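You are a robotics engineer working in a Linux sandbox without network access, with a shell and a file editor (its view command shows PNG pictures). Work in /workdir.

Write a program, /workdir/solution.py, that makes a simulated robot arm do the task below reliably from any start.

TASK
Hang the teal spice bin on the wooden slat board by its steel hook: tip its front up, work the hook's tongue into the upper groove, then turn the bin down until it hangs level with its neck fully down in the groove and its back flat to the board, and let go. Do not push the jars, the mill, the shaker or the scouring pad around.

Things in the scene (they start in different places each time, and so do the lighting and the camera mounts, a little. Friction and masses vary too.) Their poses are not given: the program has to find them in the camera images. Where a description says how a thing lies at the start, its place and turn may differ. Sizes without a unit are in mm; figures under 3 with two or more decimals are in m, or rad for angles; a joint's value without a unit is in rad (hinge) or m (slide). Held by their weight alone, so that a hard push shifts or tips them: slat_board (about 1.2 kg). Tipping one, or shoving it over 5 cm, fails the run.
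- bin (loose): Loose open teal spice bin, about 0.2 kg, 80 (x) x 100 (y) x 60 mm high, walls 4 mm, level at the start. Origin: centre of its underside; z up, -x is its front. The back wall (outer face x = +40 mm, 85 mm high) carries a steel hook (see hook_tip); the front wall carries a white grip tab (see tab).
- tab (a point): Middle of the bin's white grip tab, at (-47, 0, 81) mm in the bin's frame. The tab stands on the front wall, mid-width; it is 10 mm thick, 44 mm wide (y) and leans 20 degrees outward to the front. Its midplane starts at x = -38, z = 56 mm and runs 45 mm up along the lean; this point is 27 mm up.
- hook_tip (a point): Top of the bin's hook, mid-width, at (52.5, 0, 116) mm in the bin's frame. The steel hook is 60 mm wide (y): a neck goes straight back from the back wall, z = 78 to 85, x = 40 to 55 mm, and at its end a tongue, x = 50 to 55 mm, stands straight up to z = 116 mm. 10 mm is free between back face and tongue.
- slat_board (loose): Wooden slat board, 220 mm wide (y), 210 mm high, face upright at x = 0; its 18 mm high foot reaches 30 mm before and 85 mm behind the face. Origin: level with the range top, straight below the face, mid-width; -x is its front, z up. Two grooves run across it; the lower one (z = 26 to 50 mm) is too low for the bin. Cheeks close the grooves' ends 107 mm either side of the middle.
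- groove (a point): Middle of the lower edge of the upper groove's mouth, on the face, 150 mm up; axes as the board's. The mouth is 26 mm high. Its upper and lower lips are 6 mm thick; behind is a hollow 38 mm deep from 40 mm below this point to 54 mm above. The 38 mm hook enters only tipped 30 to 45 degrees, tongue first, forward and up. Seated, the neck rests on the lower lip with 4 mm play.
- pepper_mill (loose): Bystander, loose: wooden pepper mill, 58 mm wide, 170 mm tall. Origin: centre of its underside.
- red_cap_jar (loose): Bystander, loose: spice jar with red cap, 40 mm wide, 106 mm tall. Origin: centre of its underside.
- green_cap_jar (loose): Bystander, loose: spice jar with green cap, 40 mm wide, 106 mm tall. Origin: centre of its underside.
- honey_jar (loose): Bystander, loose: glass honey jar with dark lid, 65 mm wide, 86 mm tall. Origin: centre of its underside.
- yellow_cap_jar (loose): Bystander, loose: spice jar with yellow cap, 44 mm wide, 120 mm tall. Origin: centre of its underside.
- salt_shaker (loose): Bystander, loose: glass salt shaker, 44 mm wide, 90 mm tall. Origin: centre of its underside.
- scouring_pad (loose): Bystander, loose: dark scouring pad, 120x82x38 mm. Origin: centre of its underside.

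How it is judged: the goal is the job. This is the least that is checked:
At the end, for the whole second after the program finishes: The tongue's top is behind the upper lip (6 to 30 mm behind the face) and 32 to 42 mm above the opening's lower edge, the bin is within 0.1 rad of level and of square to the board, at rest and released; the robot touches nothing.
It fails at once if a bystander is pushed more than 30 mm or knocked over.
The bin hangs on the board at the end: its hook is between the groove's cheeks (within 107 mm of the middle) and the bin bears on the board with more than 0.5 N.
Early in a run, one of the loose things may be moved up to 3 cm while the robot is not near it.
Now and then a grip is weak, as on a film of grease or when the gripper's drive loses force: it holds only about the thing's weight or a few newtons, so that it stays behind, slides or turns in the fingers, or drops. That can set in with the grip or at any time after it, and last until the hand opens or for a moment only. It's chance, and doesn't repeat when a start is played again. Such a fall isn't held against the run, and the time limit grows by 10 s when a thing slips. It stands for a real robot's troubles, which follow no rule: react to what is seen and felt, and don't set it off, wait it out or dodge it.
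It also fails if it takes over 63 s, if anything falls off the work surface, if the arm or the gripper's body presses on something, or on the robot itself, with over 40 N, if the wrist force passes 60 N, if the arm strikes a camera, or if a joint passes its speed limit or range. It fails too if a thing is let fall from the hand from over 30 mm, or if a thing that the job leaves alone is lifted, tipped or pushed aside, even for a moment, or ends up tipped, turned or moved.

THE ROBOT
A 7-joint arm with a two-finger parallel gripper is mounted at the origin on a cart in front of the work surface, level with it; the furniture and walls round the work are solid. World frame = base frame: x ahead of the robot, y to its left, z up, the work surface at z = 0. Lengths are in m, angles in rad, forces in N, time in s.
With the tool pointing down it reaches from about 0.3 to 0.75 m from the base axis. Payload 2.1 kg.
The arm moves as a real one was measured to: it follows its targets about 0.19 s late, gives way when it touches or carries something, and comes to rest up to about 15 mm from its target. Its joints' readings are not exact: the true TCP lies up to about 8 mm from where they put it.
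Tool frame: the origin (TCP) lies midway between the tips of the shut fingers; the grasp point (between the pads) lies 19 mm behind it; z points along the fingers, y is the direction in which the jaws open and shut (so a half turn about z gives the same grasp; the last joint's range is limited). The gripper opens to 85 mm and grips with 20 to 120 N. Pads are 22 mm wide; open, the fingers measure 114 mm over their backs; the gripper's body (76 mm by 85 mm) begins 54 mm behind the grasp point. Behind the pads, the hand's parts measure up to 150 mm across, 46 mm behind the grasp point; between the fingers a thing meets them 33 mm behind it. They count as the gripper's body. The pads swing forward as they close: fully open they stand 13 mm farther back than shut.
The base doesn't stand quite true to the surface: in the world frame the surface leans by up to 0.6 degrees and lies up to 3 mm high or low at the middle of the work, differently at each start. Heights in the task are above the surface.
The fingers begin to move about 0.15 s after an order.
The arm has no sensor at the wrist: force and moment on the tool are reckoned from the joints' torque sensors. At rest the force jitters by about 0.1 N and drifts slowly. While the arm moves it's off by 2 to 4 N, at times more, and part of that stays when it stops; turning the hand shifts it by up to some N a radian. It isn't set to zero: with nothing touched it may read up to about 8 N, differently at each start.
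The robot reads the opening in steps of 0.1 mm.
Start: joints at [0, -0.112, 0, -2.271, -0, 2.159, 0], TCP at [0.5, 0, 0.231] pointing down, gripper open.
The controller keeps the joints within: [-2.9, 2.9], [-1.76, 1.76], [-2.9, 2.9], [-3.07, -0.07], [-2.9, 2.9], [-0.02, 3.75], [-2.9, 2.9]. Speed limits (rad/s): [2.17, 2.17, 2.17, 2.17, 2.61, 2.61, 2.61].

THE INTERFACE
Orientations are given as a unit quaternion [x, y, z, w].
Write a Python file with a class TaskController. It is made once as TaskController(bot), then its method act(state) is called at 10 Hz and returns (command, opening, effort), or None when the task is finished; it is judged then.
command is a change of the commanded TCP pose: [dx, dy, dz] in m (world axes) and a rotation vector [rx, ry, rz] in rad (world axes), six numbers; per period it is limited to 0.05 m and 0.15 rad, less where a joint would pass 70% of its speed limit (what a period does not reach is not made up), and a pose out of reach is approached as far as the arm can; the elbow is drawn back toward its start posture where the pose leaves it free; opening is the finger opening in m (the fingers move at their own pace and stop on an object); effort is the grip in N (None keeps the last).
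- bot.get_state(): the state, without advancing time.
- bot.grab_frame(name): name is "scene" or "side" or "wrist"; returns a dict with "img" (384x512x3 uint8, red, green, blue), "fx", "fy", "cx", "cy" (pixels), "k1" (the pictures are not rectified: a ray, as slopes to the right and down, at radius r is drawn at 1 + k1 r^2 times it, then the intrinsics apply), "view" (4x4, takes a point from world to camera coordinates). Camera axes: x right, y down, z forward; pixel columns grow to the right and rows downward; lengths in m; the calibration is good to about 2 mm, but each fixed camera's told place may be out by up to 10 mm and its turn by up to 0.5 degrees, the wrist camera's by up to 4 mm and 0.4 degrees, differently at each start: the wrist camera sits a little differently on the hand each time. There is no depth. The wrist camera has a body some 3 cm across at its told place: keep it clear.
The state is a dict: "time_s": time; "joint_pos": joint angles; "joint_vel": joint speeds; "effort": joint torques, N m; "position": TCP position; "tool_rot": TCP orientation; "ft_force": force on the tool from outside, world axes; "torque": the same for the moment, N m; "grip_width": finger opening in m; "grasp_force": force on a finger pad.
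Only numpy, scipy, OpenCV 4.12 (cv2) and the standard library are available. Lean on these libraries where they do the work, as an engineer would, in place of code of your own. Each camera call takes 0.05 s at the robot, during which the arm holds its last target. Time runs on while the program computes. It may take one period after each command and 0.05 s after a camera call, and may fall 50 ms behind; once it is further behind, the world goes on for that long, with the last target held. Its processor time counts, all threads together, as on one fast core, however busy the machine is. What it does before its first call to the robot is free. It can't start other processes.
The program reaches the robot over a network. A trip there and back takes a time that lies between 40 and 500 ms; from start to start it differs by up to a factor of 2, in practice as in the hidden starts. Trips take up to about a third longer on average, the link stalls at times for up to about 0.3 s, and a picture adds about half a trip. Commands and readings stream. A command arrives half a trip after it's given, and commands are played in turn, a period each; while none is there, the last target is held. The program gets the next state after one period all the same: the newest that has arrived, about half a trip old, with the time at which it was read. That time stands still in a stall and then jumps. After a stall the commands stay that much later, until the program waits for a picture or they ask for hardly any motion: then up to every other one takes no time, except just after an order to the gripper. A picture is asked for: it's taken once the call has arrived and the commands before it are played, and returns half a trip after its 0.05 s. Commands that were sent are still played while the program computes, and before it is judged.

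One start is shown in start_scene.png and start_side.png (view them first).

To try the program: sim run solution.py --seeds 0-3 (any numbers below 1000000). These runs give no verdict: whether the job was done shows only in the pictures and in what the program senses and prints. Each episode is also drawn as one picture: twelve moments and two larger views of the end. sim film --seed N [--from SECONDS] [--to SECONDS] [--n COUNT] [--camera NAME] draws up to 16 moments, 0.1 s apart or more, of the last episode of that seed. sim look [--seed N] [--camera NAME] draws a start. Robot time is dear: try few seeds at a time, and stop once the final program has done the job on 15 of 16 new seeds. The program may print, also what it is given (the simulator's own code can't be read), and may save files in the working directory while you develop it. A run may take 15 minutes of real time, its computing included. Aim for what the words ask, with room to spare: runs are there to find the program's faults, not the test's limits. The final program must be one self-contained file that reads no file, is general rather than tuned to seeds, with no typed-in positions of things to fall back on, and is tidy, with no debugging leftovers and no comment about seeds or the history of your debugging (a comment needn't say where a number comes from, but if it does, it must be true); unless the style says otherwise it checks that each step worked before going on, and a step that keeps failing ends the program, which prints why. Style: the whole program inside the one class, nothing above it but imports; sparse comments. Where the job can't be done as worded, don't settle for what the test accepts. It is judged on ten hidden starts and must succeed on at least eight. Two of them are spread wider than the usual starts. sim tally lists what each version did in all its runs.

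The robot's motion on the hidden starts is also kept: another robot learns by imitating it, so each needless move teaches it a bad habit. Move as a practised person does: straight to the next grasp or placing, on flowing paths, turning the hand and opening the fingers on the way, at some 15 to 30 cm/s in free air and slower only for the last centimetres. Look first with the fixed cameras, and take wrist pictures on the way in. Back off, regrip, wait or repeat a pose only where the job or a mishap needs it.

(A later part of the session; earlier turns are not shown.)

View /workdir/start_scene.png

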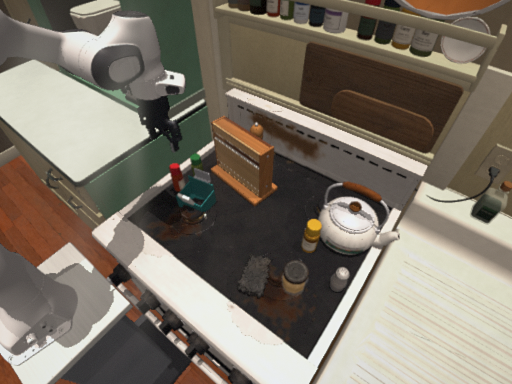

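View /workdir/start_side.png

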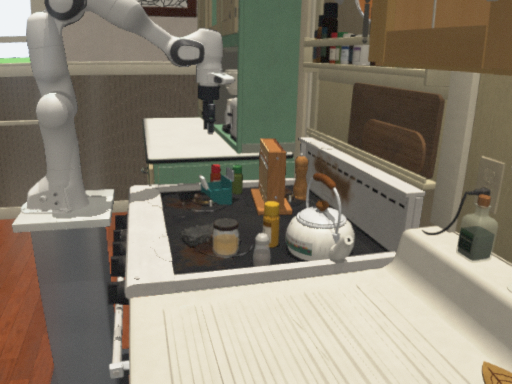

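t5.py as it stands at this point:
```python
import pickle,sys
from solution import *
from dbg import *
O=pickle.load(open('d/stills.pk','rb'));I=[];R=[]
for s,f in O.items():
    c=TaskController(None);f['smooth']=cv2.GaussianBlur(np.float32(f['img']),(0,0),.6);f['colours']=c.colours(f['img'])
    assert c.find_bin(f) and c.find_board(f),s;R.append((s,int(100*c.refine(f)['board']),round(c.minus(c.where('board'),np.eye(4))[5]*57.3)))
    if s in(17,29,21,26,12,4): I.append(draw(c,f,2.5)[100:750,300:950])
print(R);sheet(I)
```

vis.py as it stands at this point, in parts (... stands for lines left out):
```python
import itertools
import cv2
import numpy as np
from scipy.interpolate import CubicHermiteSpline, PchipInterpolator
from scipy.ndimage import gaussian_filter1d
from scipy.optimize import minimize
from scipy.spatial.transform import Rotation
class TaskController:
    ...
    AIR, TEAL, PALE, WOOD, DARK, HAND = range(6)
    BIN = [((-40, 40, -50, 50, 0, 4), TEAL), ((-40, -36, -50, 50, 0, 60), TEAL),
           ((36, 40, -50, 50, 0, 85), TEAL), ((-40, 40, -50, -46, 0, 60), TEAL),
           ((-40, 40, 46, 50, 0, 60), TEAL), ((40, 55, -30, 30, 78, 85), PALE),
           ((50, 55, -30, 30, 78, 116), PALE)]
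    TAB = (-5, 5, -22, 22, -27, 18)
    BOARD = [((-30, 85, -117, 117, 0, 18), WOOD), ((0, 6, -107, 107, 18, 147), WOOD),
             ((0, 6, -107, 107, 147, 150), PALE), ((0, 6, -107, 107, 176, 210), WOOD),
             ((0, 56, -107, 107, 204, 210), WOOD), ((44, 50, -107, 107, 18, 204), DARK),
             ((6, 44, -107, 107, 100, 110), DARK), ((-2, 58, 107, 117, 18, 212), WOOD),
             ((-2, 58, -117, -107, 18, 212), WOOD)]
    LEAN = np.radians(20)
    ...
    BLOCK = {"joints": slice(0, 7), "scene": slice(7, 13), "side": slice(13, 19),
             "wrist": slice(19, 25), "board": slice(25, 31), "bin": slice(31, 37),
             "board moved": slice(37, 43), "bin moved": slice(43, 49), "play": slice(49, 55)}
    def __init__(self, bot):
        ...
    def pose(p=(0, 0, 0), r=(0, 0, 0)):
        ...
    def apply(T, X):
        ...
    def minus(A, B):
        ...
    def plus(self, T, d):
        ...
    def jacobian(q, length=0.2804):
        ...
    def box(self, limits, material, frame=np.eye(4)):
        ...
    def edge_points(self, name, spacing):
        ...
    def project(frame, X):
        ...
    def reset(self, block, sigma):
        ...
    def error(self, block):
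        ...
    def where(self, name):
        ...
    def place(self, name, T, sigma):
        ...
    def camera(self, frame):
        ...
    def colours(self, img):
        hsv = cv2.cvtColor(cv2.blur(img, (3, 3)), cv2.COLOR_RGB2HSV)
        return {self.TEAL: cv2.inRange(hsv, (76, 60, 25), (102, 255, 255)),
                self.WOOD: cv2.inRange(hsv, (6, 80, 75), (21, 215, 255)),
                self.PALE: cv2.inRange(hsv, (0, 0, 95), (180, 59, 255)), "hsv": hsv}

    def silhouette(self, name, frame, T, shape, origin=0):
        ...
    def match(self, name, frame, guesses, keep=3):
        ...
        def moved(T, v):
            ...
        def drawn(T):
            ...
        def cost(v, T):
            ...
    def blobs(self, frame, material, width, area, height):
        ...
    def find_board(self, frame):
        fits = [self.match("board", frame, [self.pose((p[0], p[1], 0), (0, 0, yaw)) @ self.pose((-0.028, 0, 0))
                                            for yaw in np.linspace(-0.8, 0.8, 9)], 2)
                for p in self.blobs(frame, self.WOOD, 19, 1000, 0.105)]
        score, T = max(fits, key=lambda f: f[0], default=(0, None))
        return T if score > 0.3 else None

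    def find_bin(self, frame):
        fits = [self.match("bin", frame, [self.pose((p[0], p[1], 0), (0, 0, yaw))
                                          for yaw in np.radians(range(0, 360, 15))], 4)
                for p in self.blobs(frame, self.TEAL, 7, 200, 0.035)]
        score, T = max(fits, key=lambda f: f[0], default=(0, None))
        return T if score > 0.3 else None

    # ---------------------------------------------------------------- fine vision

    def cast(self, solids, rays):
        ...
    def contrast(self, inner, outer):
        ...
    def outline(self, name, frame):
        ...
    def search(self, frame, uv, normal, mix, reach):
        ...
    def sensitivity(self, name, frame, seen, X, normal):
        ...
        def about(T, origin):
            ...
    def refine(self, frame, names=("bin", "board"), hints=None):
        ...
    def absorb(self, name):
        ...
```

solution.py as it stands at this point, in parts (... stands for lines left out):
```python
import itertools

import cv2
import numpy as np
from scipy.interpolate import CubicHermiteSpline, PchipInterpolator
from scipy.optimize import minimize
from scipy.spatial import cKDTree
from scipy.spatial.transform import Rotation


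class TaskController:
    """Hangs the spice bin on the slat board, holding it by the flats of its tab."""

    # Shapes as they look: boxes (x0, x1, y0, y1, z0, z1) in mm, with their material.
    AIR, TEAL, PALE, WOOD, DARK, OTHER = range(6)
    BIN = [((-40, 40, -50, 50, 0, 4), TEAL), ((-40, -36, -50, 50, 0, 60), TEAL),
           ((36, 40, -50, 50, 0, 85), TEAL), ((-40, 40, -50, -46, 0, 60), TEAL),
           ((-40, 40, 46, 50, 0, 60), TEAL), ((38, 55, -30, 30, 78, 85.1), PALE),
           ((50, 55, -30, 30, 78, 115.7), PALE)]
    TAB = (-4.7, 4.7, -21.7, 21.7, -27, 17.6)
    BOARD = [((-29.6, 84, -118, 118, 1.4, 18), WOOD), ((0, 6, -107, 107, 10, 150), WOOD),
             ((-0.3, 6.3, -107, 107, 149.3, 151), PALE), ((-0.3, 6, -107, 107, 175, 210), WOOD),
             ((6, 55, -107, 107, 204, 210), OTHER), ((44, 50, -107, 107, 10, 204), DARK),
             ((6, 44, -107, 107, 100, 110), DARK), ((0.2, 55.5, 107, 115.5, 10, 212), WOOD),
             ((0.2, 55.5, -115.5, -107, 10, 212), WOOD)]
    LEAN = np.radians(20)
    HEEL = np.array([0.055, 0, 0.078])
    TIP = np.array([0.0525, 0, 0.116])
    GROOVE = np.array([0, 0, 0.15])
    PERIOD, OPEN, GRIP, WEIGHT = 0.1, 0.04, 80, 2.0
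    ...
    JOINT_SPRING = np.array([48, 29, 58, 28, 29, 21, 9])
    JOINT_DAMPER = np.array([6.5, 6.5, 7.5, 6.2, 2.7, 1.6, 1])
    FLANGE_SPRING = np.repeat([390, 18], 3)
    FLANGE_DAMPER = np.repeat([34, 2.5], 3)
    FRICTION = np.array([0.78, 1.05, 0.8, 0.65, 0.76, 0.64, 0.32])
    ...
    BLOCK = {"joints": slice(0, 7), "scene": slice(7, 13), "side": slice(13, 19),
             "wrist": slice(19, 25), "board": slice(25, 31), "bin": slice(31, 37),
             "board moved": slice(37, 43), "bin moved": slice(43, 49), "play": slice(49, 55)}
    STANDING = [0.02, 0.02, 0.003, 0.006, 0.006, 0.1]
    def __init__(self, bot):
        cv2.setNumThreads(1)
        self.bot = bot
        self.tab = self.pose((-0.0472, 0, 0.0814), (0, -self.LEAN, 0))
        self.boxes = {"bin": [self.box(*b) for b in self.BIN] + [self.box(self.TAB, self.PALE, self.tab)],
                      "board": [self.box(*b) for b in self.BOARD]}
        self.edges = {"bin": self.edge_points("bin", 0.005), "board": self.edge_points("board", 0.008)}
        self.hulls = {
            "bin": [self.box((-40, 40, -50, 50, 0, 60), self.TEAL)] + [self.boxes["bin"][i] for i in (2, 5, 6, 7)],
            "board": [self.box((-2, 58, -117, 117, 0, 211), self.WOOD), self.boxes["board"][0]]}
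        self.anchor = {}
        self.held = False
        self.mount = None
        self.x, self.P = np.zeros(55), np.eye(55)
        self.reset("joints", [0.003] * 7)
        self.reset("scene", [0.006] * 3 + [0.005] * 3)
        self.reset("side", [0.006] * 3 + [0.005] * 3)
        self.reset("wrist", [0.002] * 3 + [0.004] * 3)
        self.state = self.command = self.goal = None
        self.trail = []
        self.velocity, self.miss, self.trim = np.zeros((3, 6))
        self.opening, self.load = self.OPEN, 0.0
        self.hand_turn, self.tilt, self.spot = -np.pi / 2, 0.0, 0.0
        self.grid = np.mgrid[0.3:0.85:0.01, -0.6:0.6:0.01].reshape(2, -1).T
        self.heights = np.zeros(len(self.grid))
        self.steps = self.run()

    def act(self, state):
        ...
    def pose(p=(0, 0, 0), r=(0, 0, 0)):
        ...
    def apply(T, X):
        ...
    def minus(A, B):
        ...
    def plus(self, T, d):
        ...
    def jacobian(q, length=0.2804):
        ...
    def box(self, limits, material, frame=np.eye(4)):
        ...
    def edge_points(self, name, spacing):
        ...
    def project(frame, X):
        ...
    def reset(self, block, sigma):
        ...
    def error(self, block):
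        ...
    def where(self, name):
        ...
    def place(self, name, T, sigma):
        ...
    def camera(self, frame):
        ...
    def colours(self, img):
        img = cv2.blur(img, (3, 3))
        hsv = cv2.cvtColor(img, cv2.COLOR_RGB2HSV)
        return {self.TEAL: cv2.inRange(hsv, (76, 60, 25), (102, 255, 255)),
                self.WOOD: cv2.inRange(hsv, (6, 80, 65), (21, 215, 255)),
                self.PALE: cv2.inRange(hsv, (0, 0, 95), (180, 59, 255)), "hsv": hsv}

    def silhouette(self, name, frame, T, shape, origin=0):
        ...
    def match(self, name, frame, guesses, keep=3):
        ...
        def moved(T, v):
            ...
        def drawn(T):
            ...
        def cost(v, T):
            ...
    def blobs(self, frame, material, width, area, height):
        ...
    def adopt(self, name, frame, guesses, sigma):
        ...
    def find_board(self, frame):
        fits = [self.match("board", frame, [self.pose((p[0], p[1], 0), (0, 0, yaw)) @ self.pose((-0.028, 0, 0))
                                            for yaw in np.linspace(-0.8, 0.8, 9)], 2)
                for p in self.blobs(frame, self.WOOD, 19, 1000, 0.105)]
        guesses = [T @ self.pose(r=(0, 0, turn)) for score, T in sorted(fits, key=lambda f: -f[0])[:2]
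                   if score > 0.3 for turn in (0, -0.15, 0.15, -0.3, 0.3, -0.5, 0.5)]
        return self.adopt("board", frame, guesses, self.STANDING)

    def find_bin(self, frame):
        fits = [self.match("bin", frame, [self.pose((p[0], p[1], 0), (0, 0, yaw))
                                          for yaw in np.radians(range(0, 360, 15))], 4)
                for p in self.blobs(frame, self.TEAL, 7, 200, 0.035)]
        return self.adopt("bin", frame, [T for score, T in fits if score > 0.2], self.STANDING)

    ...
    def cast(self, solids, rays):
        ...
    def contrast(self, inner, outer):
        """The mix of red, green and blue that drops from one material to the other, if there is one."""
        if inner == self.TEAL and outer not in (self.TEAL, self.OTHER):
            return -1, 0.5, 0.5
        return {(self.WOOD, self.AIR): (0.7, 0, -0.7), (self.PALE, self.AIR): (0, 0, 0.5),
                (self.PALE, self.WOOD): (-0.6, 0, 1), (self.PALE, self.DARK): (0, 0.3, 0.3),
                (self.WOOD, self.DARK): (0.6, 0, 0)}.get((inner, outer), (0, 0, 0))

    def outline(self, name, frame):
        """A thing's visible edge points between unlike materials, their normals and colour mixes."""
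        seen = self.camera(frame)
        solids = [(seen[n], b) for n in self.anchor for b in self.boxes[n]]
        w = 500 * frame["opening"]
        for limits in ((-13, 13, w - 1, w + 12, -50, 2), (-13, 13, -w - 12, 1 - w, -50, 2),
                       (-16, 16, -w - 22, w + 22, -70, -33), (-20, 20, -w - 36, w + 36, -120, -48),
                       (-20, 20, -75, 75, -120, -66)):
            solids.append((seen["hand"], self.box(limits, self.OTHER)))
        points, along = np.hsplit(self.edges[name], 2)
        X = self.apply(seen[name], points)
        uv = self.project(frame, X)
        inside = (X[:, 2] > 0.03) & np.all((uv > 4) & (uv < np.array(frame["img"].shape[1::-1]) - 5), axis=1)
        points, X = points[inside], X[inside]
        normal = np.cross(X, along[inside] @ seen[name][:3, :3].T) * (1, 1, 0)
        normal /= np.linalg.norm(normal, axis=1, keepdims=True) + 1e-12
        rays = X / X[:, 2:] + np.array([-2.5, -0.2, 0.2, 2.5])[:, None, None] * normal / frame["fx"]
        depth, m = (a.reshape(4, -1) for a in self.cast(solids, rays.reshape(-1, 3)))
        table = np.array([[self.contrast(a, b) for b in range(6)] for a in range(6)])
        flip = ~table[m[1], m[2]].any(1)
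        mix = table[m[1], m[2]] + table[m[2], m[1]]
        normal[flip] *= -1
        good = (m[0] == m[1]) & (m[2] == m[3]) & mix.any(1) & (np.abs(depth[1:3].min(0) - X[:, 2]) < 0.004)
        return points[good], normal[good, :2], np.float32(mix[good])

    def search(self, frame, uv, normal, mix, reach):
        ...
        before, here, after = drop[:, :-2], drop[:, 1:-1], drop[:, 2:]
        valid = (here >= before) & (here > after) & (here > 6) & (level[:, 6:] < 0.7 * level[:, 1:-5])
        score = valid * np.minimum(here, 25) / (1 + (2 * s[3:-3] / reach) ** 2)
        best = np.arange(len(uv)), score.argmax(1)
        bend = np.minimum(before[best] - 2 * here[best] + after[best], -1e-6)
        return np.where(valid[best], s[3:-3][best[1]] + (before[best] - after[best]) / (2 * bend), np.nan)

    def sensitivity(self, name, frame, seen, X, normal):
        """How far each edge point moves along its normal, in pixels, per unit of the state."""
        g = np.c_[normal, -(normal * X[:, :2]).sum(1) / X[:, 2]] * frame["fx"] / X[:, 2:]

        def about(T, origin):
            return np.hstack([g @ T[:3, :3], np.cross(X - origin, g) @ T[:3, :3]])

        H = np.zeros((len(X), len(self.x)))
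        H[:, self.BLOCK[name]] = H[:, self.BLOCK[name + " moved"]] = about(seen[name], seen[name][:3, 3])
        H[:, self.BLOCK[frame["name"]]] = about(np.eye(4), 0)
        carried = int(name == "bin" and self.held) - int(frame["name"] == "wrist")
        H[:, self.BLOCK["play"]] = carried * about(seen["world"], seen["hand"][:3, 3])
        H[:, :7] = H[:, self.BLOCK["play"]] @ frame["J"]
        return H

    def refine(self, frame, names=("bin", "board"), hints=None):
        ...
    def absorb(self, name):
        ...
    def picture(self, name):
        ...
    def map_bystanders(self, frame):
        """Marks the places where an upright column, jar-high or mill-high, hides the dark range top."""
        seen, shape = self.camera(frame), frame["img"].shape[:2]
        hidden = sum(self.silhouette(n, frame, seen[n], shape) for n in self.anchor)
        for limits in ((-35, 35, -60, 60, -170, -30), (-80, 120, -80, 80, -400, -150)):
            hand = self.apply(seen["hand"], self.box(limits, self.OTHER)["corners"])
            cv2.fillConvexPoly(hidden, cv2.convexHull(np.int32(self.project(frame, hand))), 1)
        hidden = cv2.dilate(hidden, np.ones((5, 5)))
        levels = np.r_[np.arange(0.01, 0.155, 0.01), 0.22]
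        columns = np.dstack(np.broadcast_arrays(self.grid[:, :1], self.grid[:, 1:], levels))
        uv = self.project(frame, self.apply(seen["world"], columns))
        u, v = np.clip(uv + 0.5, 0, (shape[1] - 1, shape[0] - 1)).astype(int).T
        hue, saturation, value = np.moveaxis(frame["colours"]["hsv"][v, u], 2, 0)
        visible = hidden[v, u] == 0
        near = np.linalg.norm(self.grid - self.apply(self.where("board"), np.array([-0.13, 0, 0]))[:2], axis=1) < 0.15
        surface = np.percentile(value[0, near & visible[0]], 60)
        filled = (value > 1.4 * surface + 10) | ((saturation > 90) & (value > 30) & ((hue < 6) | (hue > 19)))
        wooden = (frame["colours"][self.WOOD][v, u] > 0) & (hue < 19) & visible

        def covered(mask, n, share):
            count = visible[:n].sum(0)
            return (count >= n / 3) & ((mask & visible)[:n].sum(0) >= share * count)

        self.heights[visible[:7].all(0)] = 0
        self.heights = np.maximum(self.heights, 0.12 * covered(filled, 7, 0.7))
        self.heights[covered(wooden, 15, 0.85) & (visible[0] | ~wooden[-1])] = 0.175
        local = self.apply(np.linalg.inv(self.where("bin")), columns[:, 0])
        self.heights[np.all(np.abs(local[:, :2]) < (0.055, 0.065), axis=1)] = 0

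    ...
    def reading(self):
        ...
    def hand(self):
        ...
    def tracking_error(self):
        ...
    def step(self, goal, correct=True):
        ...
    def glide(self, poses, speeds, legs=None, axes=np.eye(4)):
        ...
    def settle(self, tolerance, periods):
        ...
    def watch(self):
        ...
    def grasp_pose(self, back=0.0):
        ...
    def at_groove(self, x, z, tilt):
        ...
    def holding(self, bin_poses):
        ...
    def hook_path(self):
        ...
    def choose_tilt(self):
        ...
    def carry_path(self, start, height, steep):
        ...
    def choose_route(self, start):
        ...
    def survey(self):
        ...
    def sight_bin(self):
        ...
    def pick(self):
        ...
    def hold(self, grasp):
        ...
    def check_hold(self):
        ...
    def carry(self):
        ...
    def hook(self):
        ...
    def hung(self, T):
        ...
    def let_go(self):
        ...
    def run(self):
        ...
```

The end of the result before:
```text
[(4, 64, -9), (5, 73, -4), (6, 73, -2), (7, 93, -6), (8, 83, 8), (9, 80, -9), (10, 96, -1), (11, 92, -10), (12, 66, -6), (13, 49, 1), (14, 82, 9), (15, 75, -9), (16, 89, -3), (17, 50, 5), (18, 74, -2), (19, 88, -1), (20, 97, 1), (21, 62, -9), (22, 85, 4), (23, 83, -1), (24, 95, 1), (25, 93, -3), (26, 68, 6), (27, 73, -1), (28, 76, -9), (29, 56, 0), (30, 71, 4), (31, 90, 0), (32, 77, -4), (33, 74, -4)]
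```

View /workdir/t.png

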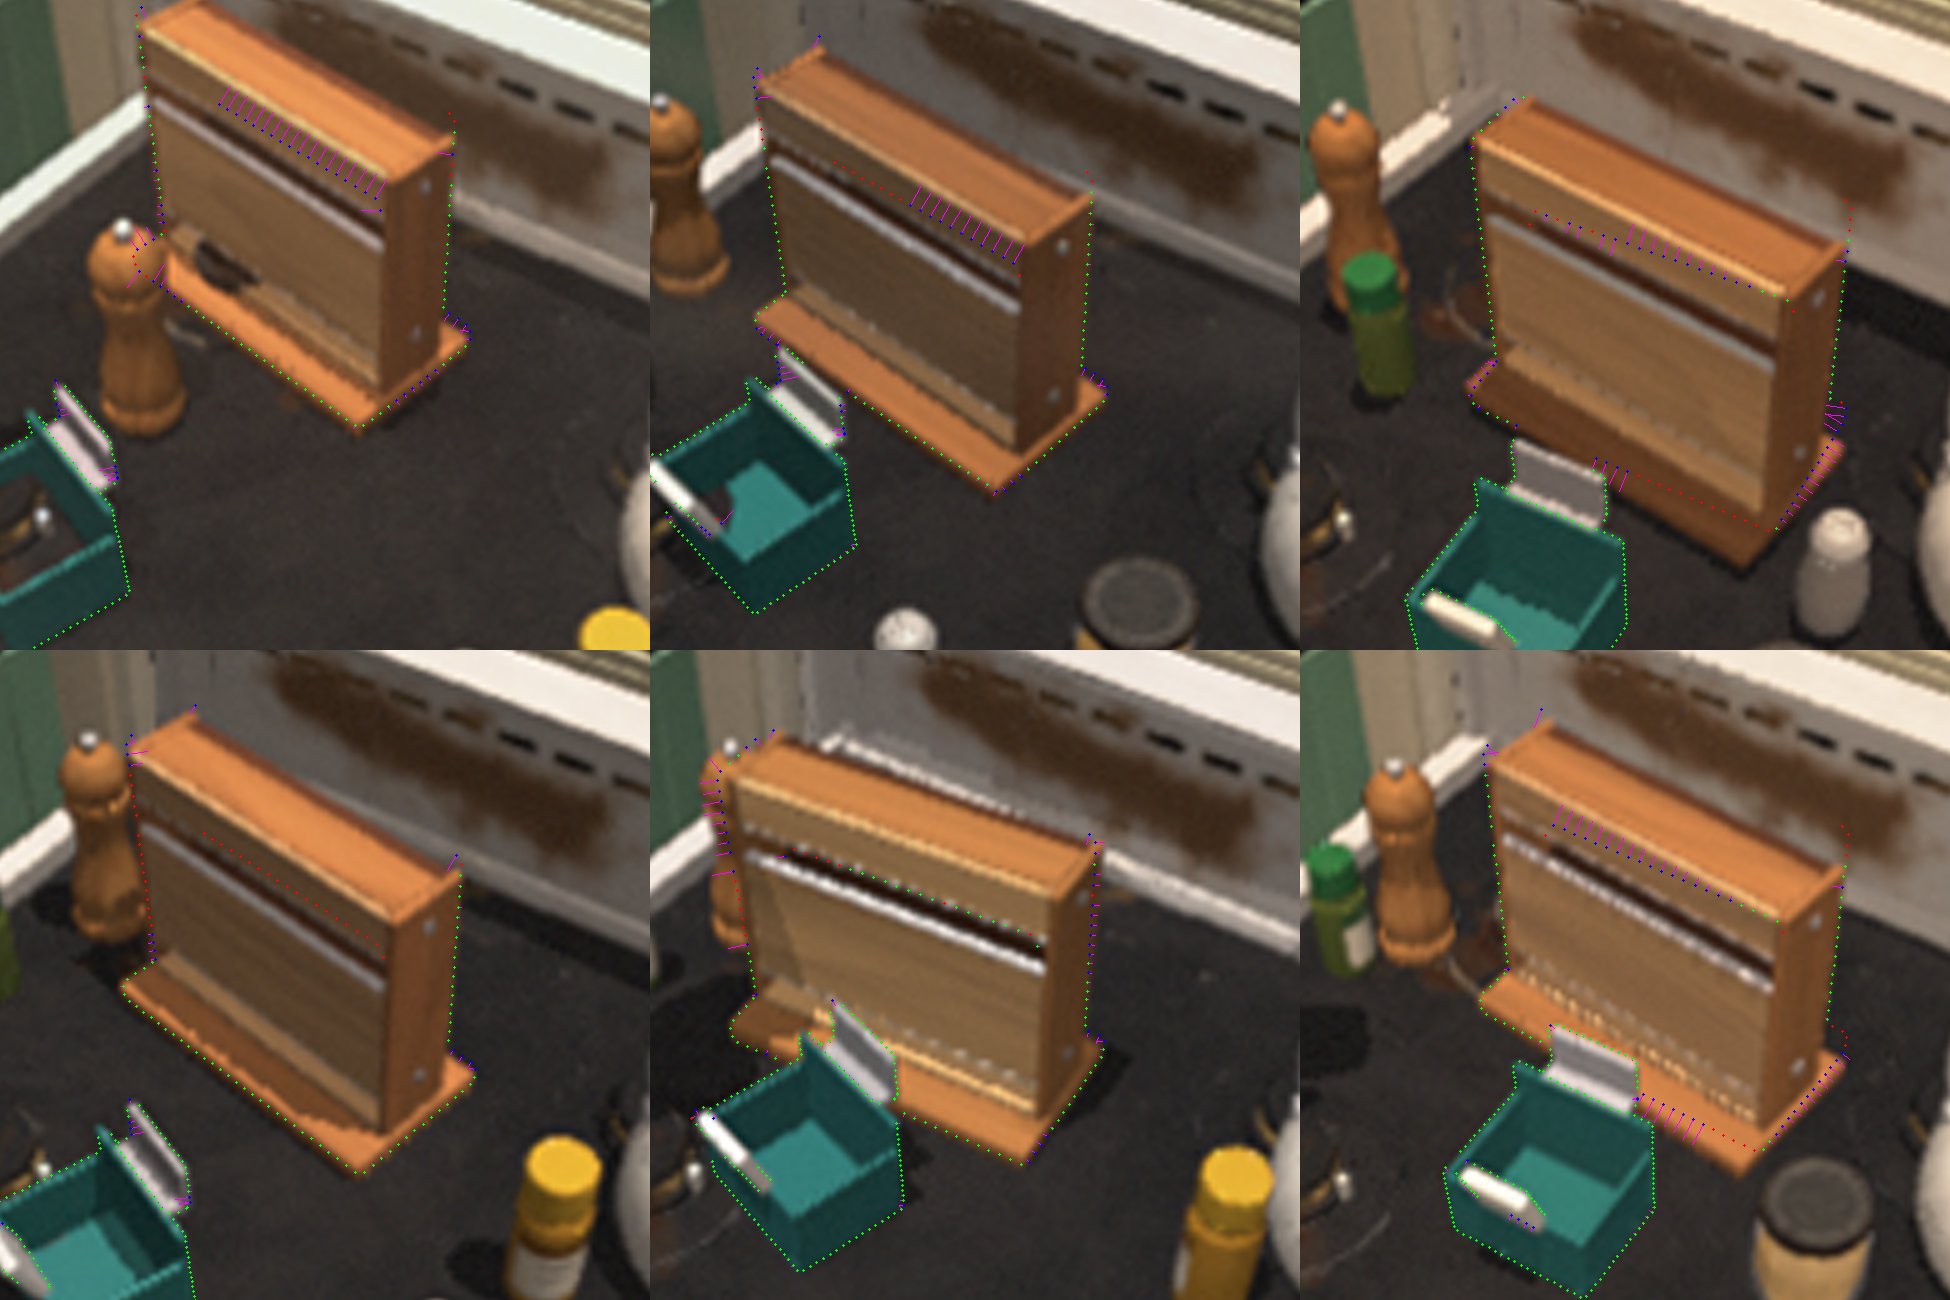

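```bash
cd /workdir; cat > ed.py <<'E'
s=open('solution.py').read()
def sub(a,b,new):
    global s
    i=s.index(a);j=s.index(b,i) if b else len(s);s=s[:i]+new+s[j:]
def rep(a,b):
    global s
    assert a in s,a
    s=s.replace(a,b)
def save(): open('solution.py','w').write(s)
E
python3 - <<'E'
from ed import *
rep("AIR, TEAL, PALE, WOOD, DARK, OTHER = range(6)","AIR, TEAL, PALE, WOOD, DARK, LIGHT, OTHER = range(7)")
rep("for b in range(6)] for a in range(6)","for b in range(7)] for a in range(7)")
sub("    BOARD =","    LEAN",'''    BOARD = [((-29.6, 84, -118, 118, 1.4, 17), DARK), ((-29.6, 84, -118, 118, 17, 17.6), WOOD),
             ((0, 6, -107, 107, 10, 150), WOOD), ((-0.3, 6.3, -107, 107, 149.3, 151), PALE),
             ((-0.3, 6, -107, 107, 175, 209.5), WOOD), ((-0.3, 44, -107, 107, 209.5, 210), LIGHT),
             ((44, 55, -107, 107, 204, 210), OTHER), ((44, 50, -107, 107, 100, 204), DARK),
             ((6, 44, -107, 107, 100, 110), DARK), ((0.2, 55.5, 107, 115.5, 10, 212), WOOD),
             ((0.2, 55.5, -115.5, -107, 10, 212), WOOD)]
''')
rep("(self.WOOD, self.DARK): (0.6, 0, 0)}","(self.WOOD, self.DARK): (0.6, 0, 0), (self.DARK, self.AIR): (0.7, 0, -0.7),\n                (self.LIGHT, self.WOOD): (0.3, 0.3, 0)}")
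sub("        guesses = [T @ self.pose(r=(0, 0, turn))","    def find_bin",'''        score, T = max(fits, key=lambda f: f[0], default=(0, None))
        if score < 0.3:
            return False
        self.place("board", T, self.STANDING)
        return self.adopt("board", frame, [self.sweep("board", frame, 0.6)], self.STANDING)

''')
rep("    def sensitivity(",'''    def sweep(self, name, frame, turn):
        """The pose, slid up to 4 cm and turned, whose outline lies on the strongest edges."""
        points, normal, mix = (a[::3] for a in self.outline(name, frame))
        T = self.camera(frame)[name]
        turns = np.arange(-turn, turn + 0.01, 0.04)
        shifts = np.mgrid[-0.04:0.04:19j, -0.04:0.04:19j, 0:1].reshape(3, -1).T
        turned = self.project(frame, np.array([self.apply(T @ self.pose(r=(0, 0, a)), points) for a in turns]))
        shifted = self.project(frame, self.apply(T, points + shifts[:, None])) - self.project(frame, self.apply(T, points))
        grid = (np.float32(turned)[:, None] + np.float32(shifted)).reshape(-1, len(points), 2)
        inner, outer = (cv2.remap(frame["smooth"], grid + np.float32(side * normal), None, cv2.INTER_NEAREST)
                        for side in (-1.2, 1.2))
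        score = np.clip(np.einsum("ijk,jk->ij", inner - outer, mix), -10, 20).sum(1)
        i, j = divmod(score.argmax(), len(shifts))
        return self.where(name) @ self.pose(shifts[j], (0, 0, turns[i]))

    def sensitivity(''')
rep("& (hue < 19) & visible","& (hue < 19) & visible & (value > 1.2 * surface + 10)")
rep("""        self.heights[covered(wooden, 15, 0.85) & (visible[0] | ~wooden[-1])] = 0.175
""","""        mill = covered(wooden, 15, 0.8) & (visible[0] | ~wooden[-1])
        self.heights[binary_opening(mill.reshape(56, -1), np.ones((2, 2))).ravel()] = 0.175
""")
rep("np.mgrid[0.3:0.85:0.01, -0.6:0.6:0.01]","np.mgrid[0.3:0.85:56j, -0.6:0.6:121j]")
rep("from scipy.optimize","from scipy.ndimage import binary_opening\nfrom scipy.optimize")
rep("""        img = cv2.blur(img, (3, 3))
        hsv = cv2.cvtColor(img, cv2""","        hsv = cv2.cvtColor(cv2.blur(img, (3, 3)), cv2")
save()
E
OMP_NUM_THREADS=1 python3 obs.py look | cut -c1-100; OMP_NUM_THREADS=1 python3 t5.py
```

View /workdir/t.png

```text
4 ERR 4
5 ERR 4
6 ERR 4
7 ERR 4
8 ERR 4
9 ERR 4
10 ERR 4
11 ERR 4
12 ERR 4
13 ERR 4
14 ERR 4
15 ERR 4
16 ERR 4
17 ERR 4
18 ERR 4
19 ERR 4
20 ERR 4
21 ERR 4
22 ERR 4
23 ERR 4
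24 ERR 4
25 ERR 4
26 ERR 4
27 ERR 4
28 ERR 4
29 ERR 4
30 ERR 4
31 ERR 4
32 ERR 4
33 ERR 4
Traceback (most recent call last):
  File "/workdir/obs.py", line 28, in <module>
    sheet(I[:30],min(len(I),6))
    ~~~~~^^^^^^^^^^^^^^^^^^^^^^
  File "/workdir/dbg.py", line 17, in sheet
    I=I+[I[0]*0]*(-len(I)%n);cv2.imwrite(f,np.vstack([np.hstack(I[i:i+n]) for i in range(0,len(I),n)]))
         ~^^^
IndexError: list index out of range
Traceback (most recent call last):
  File "/workdir/t5.py", line 7, in <module>
    assert c.find_bin(f) and c.find_board(f),s;R.append((s,int(100*c.refine(f)['board']),round(c.minus(c.where('board'),np.eye(4))[5]*57.3)))
                             ~~~~~~~~~~~~^^^
  File "/workdir/solution.py", line 242, in find_board
    fits = [self.match("board", frame, [self.pose((p[0], p[1], 0), (0, 0, yaw)) @ self.pose((-0.028, 0, 0))
            ~~~~~~~~~~^^^^^^^^^^^^^^^^^^^^^^^^^^^^^^^^^^^^^^^^^^^^^^^^^^^^^^^^^^^^^^^^^^^^^^^^^^^^^^^^^^^^^
  File "/workdir/solution.py", line 192, in match
    masks = {h["material"]: frame["colours"][h["material"]][lo[1]:hi[1], lo[0]:hi[0]] > 0
                            ~~~~~~~~~~~~~~~~^^^^^^^^^^^^^^^
KeyError: 4
```

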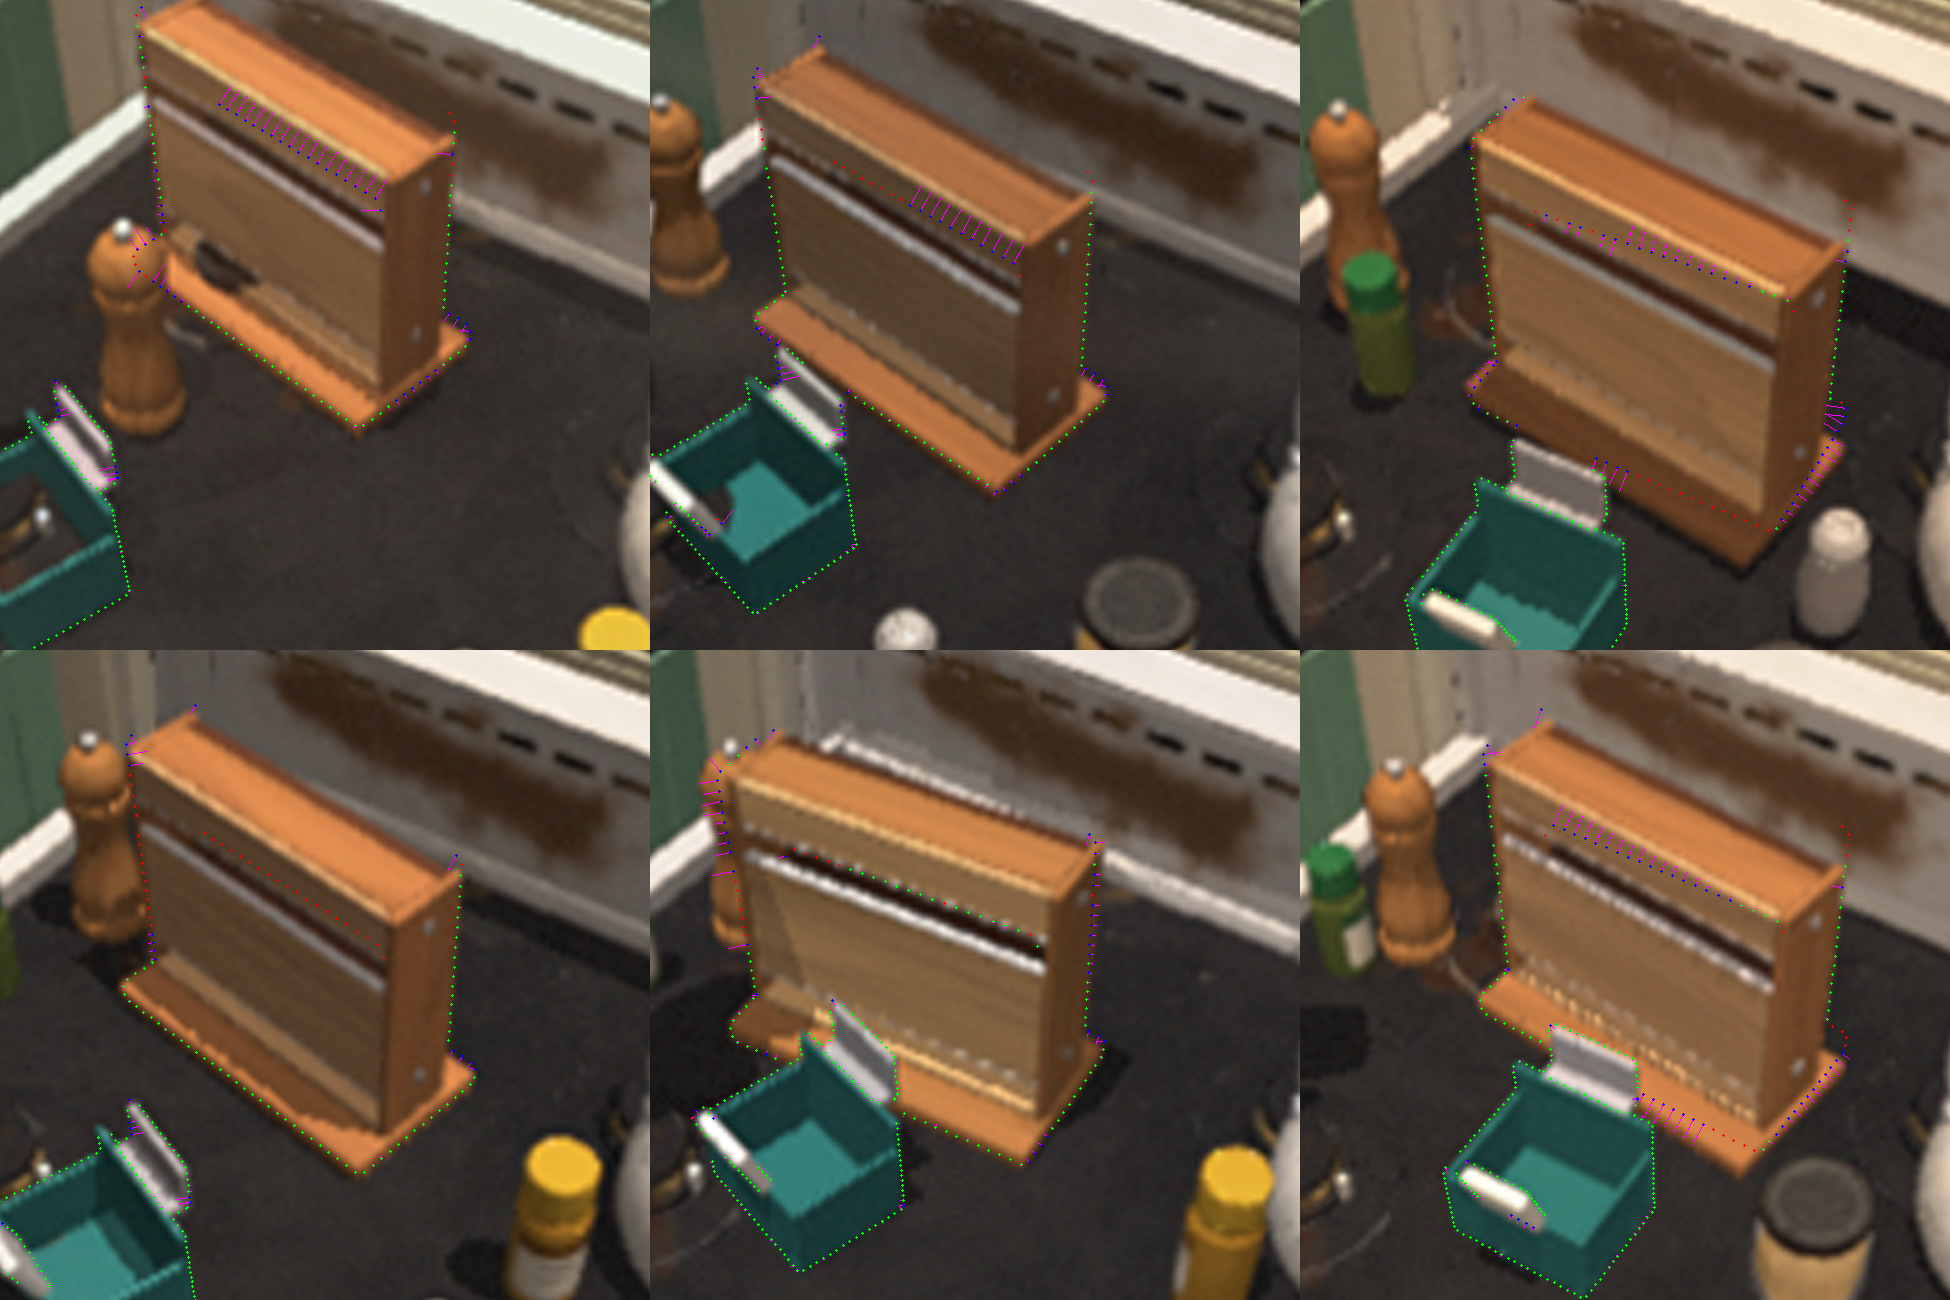

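```bash
cd /workdir; python3 - <<'E'
from ed import *
rep('''[self.box((-2, 58, -117, 117, 0, 211), self.WOOD), self.boxes["board"][0]]}''','''[self.box(b, self.WOOD) for b in ((0, 56, -116, 116, 0, 211), (-30, 85, -118, 118, 0, 18))]}''')
save()
E
OMP_NUM_THREADS=1 python3 obs.py look | cut -c1-100; OMP_NUM_THREADS=1 python3 t5.py
```

View /workdir/t.png

```text
4 0.1 [90.2 69.6] [ 450.9 -149.1  -18.9] [ 704.4 -145.3  -10.2] 43 0.0 [0.195, 1]
5 0.09 [93.7 72.2] [ 452.4 -303.1  -21.6] [ 674.9 -236.    -4.8] 43 0.0 [0.1, 0]
6 0.08 [94.9 78.1] [ 578.8 -268.1   -2. ] [ 698.1 -220.2   -2.7] 43 0.0 [0.1, 0]
7 0.08 [94.3 79.1] [ 544.5 -123.4    7.5] [ 651.5 -236.9   -6.8] 43 0.0 [0.1, 0]
8 0.08 [98.7 73.4] [ 539.9 -166.1    6.8] [ 691.9 -148.     6.2] 43 0.0 [0.1, 0]
9 0.07 [98.7 77.9] [ 586.8 -152.8   -2.7] [ 671.6 -235.8  -10. ] 43 0.0 [0.1, 0]
10 0.09 [100.   57.9] [ 519.1 -304.5  -16.4] [ 718.6 -119.8   -1.1] 43 -0.05 [0.1, 0]
11 0.08 [99.  70.9] [ 576.5 -208.2  -30.7] [ 693.9 -190.1  -10.5] 43 0.0 [0.1, 0]
12 0.07 [93.  68.7] [ 506.3 -161.7  -14.2] [ 650.2 -167.4   -7.5] 43 0.0 [0.1, 0]
13 0.07 [100.   81.8] [ 535.6 -213.8  -21.8] [ 648.9 -191.9   -5.8] 43 0.0 [0.1, 0]
14 0.08 [100.   54.5] [ 546.8 -201.7   -1.5] [ 700.1 -147.6    7.6] 43 0.0 [0.1, 0]
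15 0.07 [91.2 78. ] [ 436.6 -171.    10.9] [ 622.3 -223.5   -9.7] 43 0.0 [0.1, 0]
16 0.08 [95.9 77.6] [ 432.5 -170.4   26.1] [ 712.  -130.7   -3.7] 43 0.0 [0.1, 0]
17 0.08 [100.   77.4] [ 484.2 -273.6    5.6] [ 635.1 -243.8   -3.7] 43 0.0 [0.1, 0]
18 0.08 [82.  74.2] [536.6 -74.3 -16.2] [ 682.5 -218.2   -2.3] 43 0.0 [0.1, 0]
19 0.09 [98.6 78.9] [ 513.8 -226.3  -17.1] [ 688.4 -168.3   -2.1] 43 0.0 [0.1, 0]
20 0.08 [100.   46.9] [ 548.7 -305.7   16.4] [ 659.2 -104.4    2. ] 43 0.0 [0.1, 0]
21 0.07 [95.3 60.7] [ 440.4 -212.4  -21.1] [ 642.6 -188.    -9.3] 43 0.0 [0.1, 0]
22 0.08 [97.2 78.5] [ 506.8 -208.5   -4.6] [ 706.9 -167.8    3.2] 43 0.0 [0.1, 0]
23 0.08 [93.5 55.1] [ 541.1 -115.6  -13. ] [ 719.3 -147.1   -2.5] 43 0.0 [0.1, 0]
24 0.08 [92.3 78.2] [469.2 -77.4   4.1] [ 649.3 -237.6    0.2] 43 0.0 [0.1, 0]
25 0.07 [88.2 67. ] [ 503.6 -137.2   23.1] [ 657.6 -167.    -3.2] 43 -0.025 [0.1, 0]
26 0.07 [97.8 68.3] [ 520.  -195.2  -16.4] [ 624.5 -185.6    5. ] 43 0.0 [0.1, 0]
27 0.07 [99.3 76.6] [ 594.5 -192.6  -10.9] [ 716.  -178.9   -3.6] 43 0.0 [0.1, 0]
28 0.07 [100.   76.6] [ 523.6 -305.9   21.5] [ 667.1 -227.1  -10.4] 43 0.0 [0.1, 0]
29 0.08 [100.   70.9] [ 537.1 -254.8    2.3] [ 666.  -225.2   -5.4] 43 0.0 [0.1, 0]
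30 0.08 [99.2 74.1] [ 524.1 -227.3  -32.7] [ 662.4 -152.     2.4] 43 0.0 [0.1, 0]
31 0.08 [97.3 74.4] [ 495.1 -271.1   -9.8] [ 720.1 -186.2   -0.2] 42 0.0 [0.1, 0]
32 0.08 [85.2 73.7] [ 444.2 -152.4   -1. ] [ 677.8 -197.5   -4.8] 43 -0.025 [0.14, 1]
33 0.07 [94.5 76.7] [ 503.8 -330.7  -20. ] [ 668.  -155.8   -5.5] 43 -0.05 [0.14, 0]
[(4, 69, -10), (5, 71, -5), (6, 79, -3), (7, 79, -7), (8, 73, 6), (9, 76, -10), (10, 58, -1), (11, 72, -11), (12, 68, -7), (13, 78, -6), (14, 54, 8), (15, 78, -10), (16, 77, -4), (17, 73, -4), (18, 74, -2), (19, 77, -2), (20, 46, 2), (21, 60, -9), (22, 79, 3), (23, 52, -1), (24, 77, 0), (25, 65, -3), (26, 68, 5), (27, 79, -4), (28, 78, -10), (29, 69, -5), (30, 73, 2), (31, 73, 0), (32, 74, -5), (33, 76, -6)]
```

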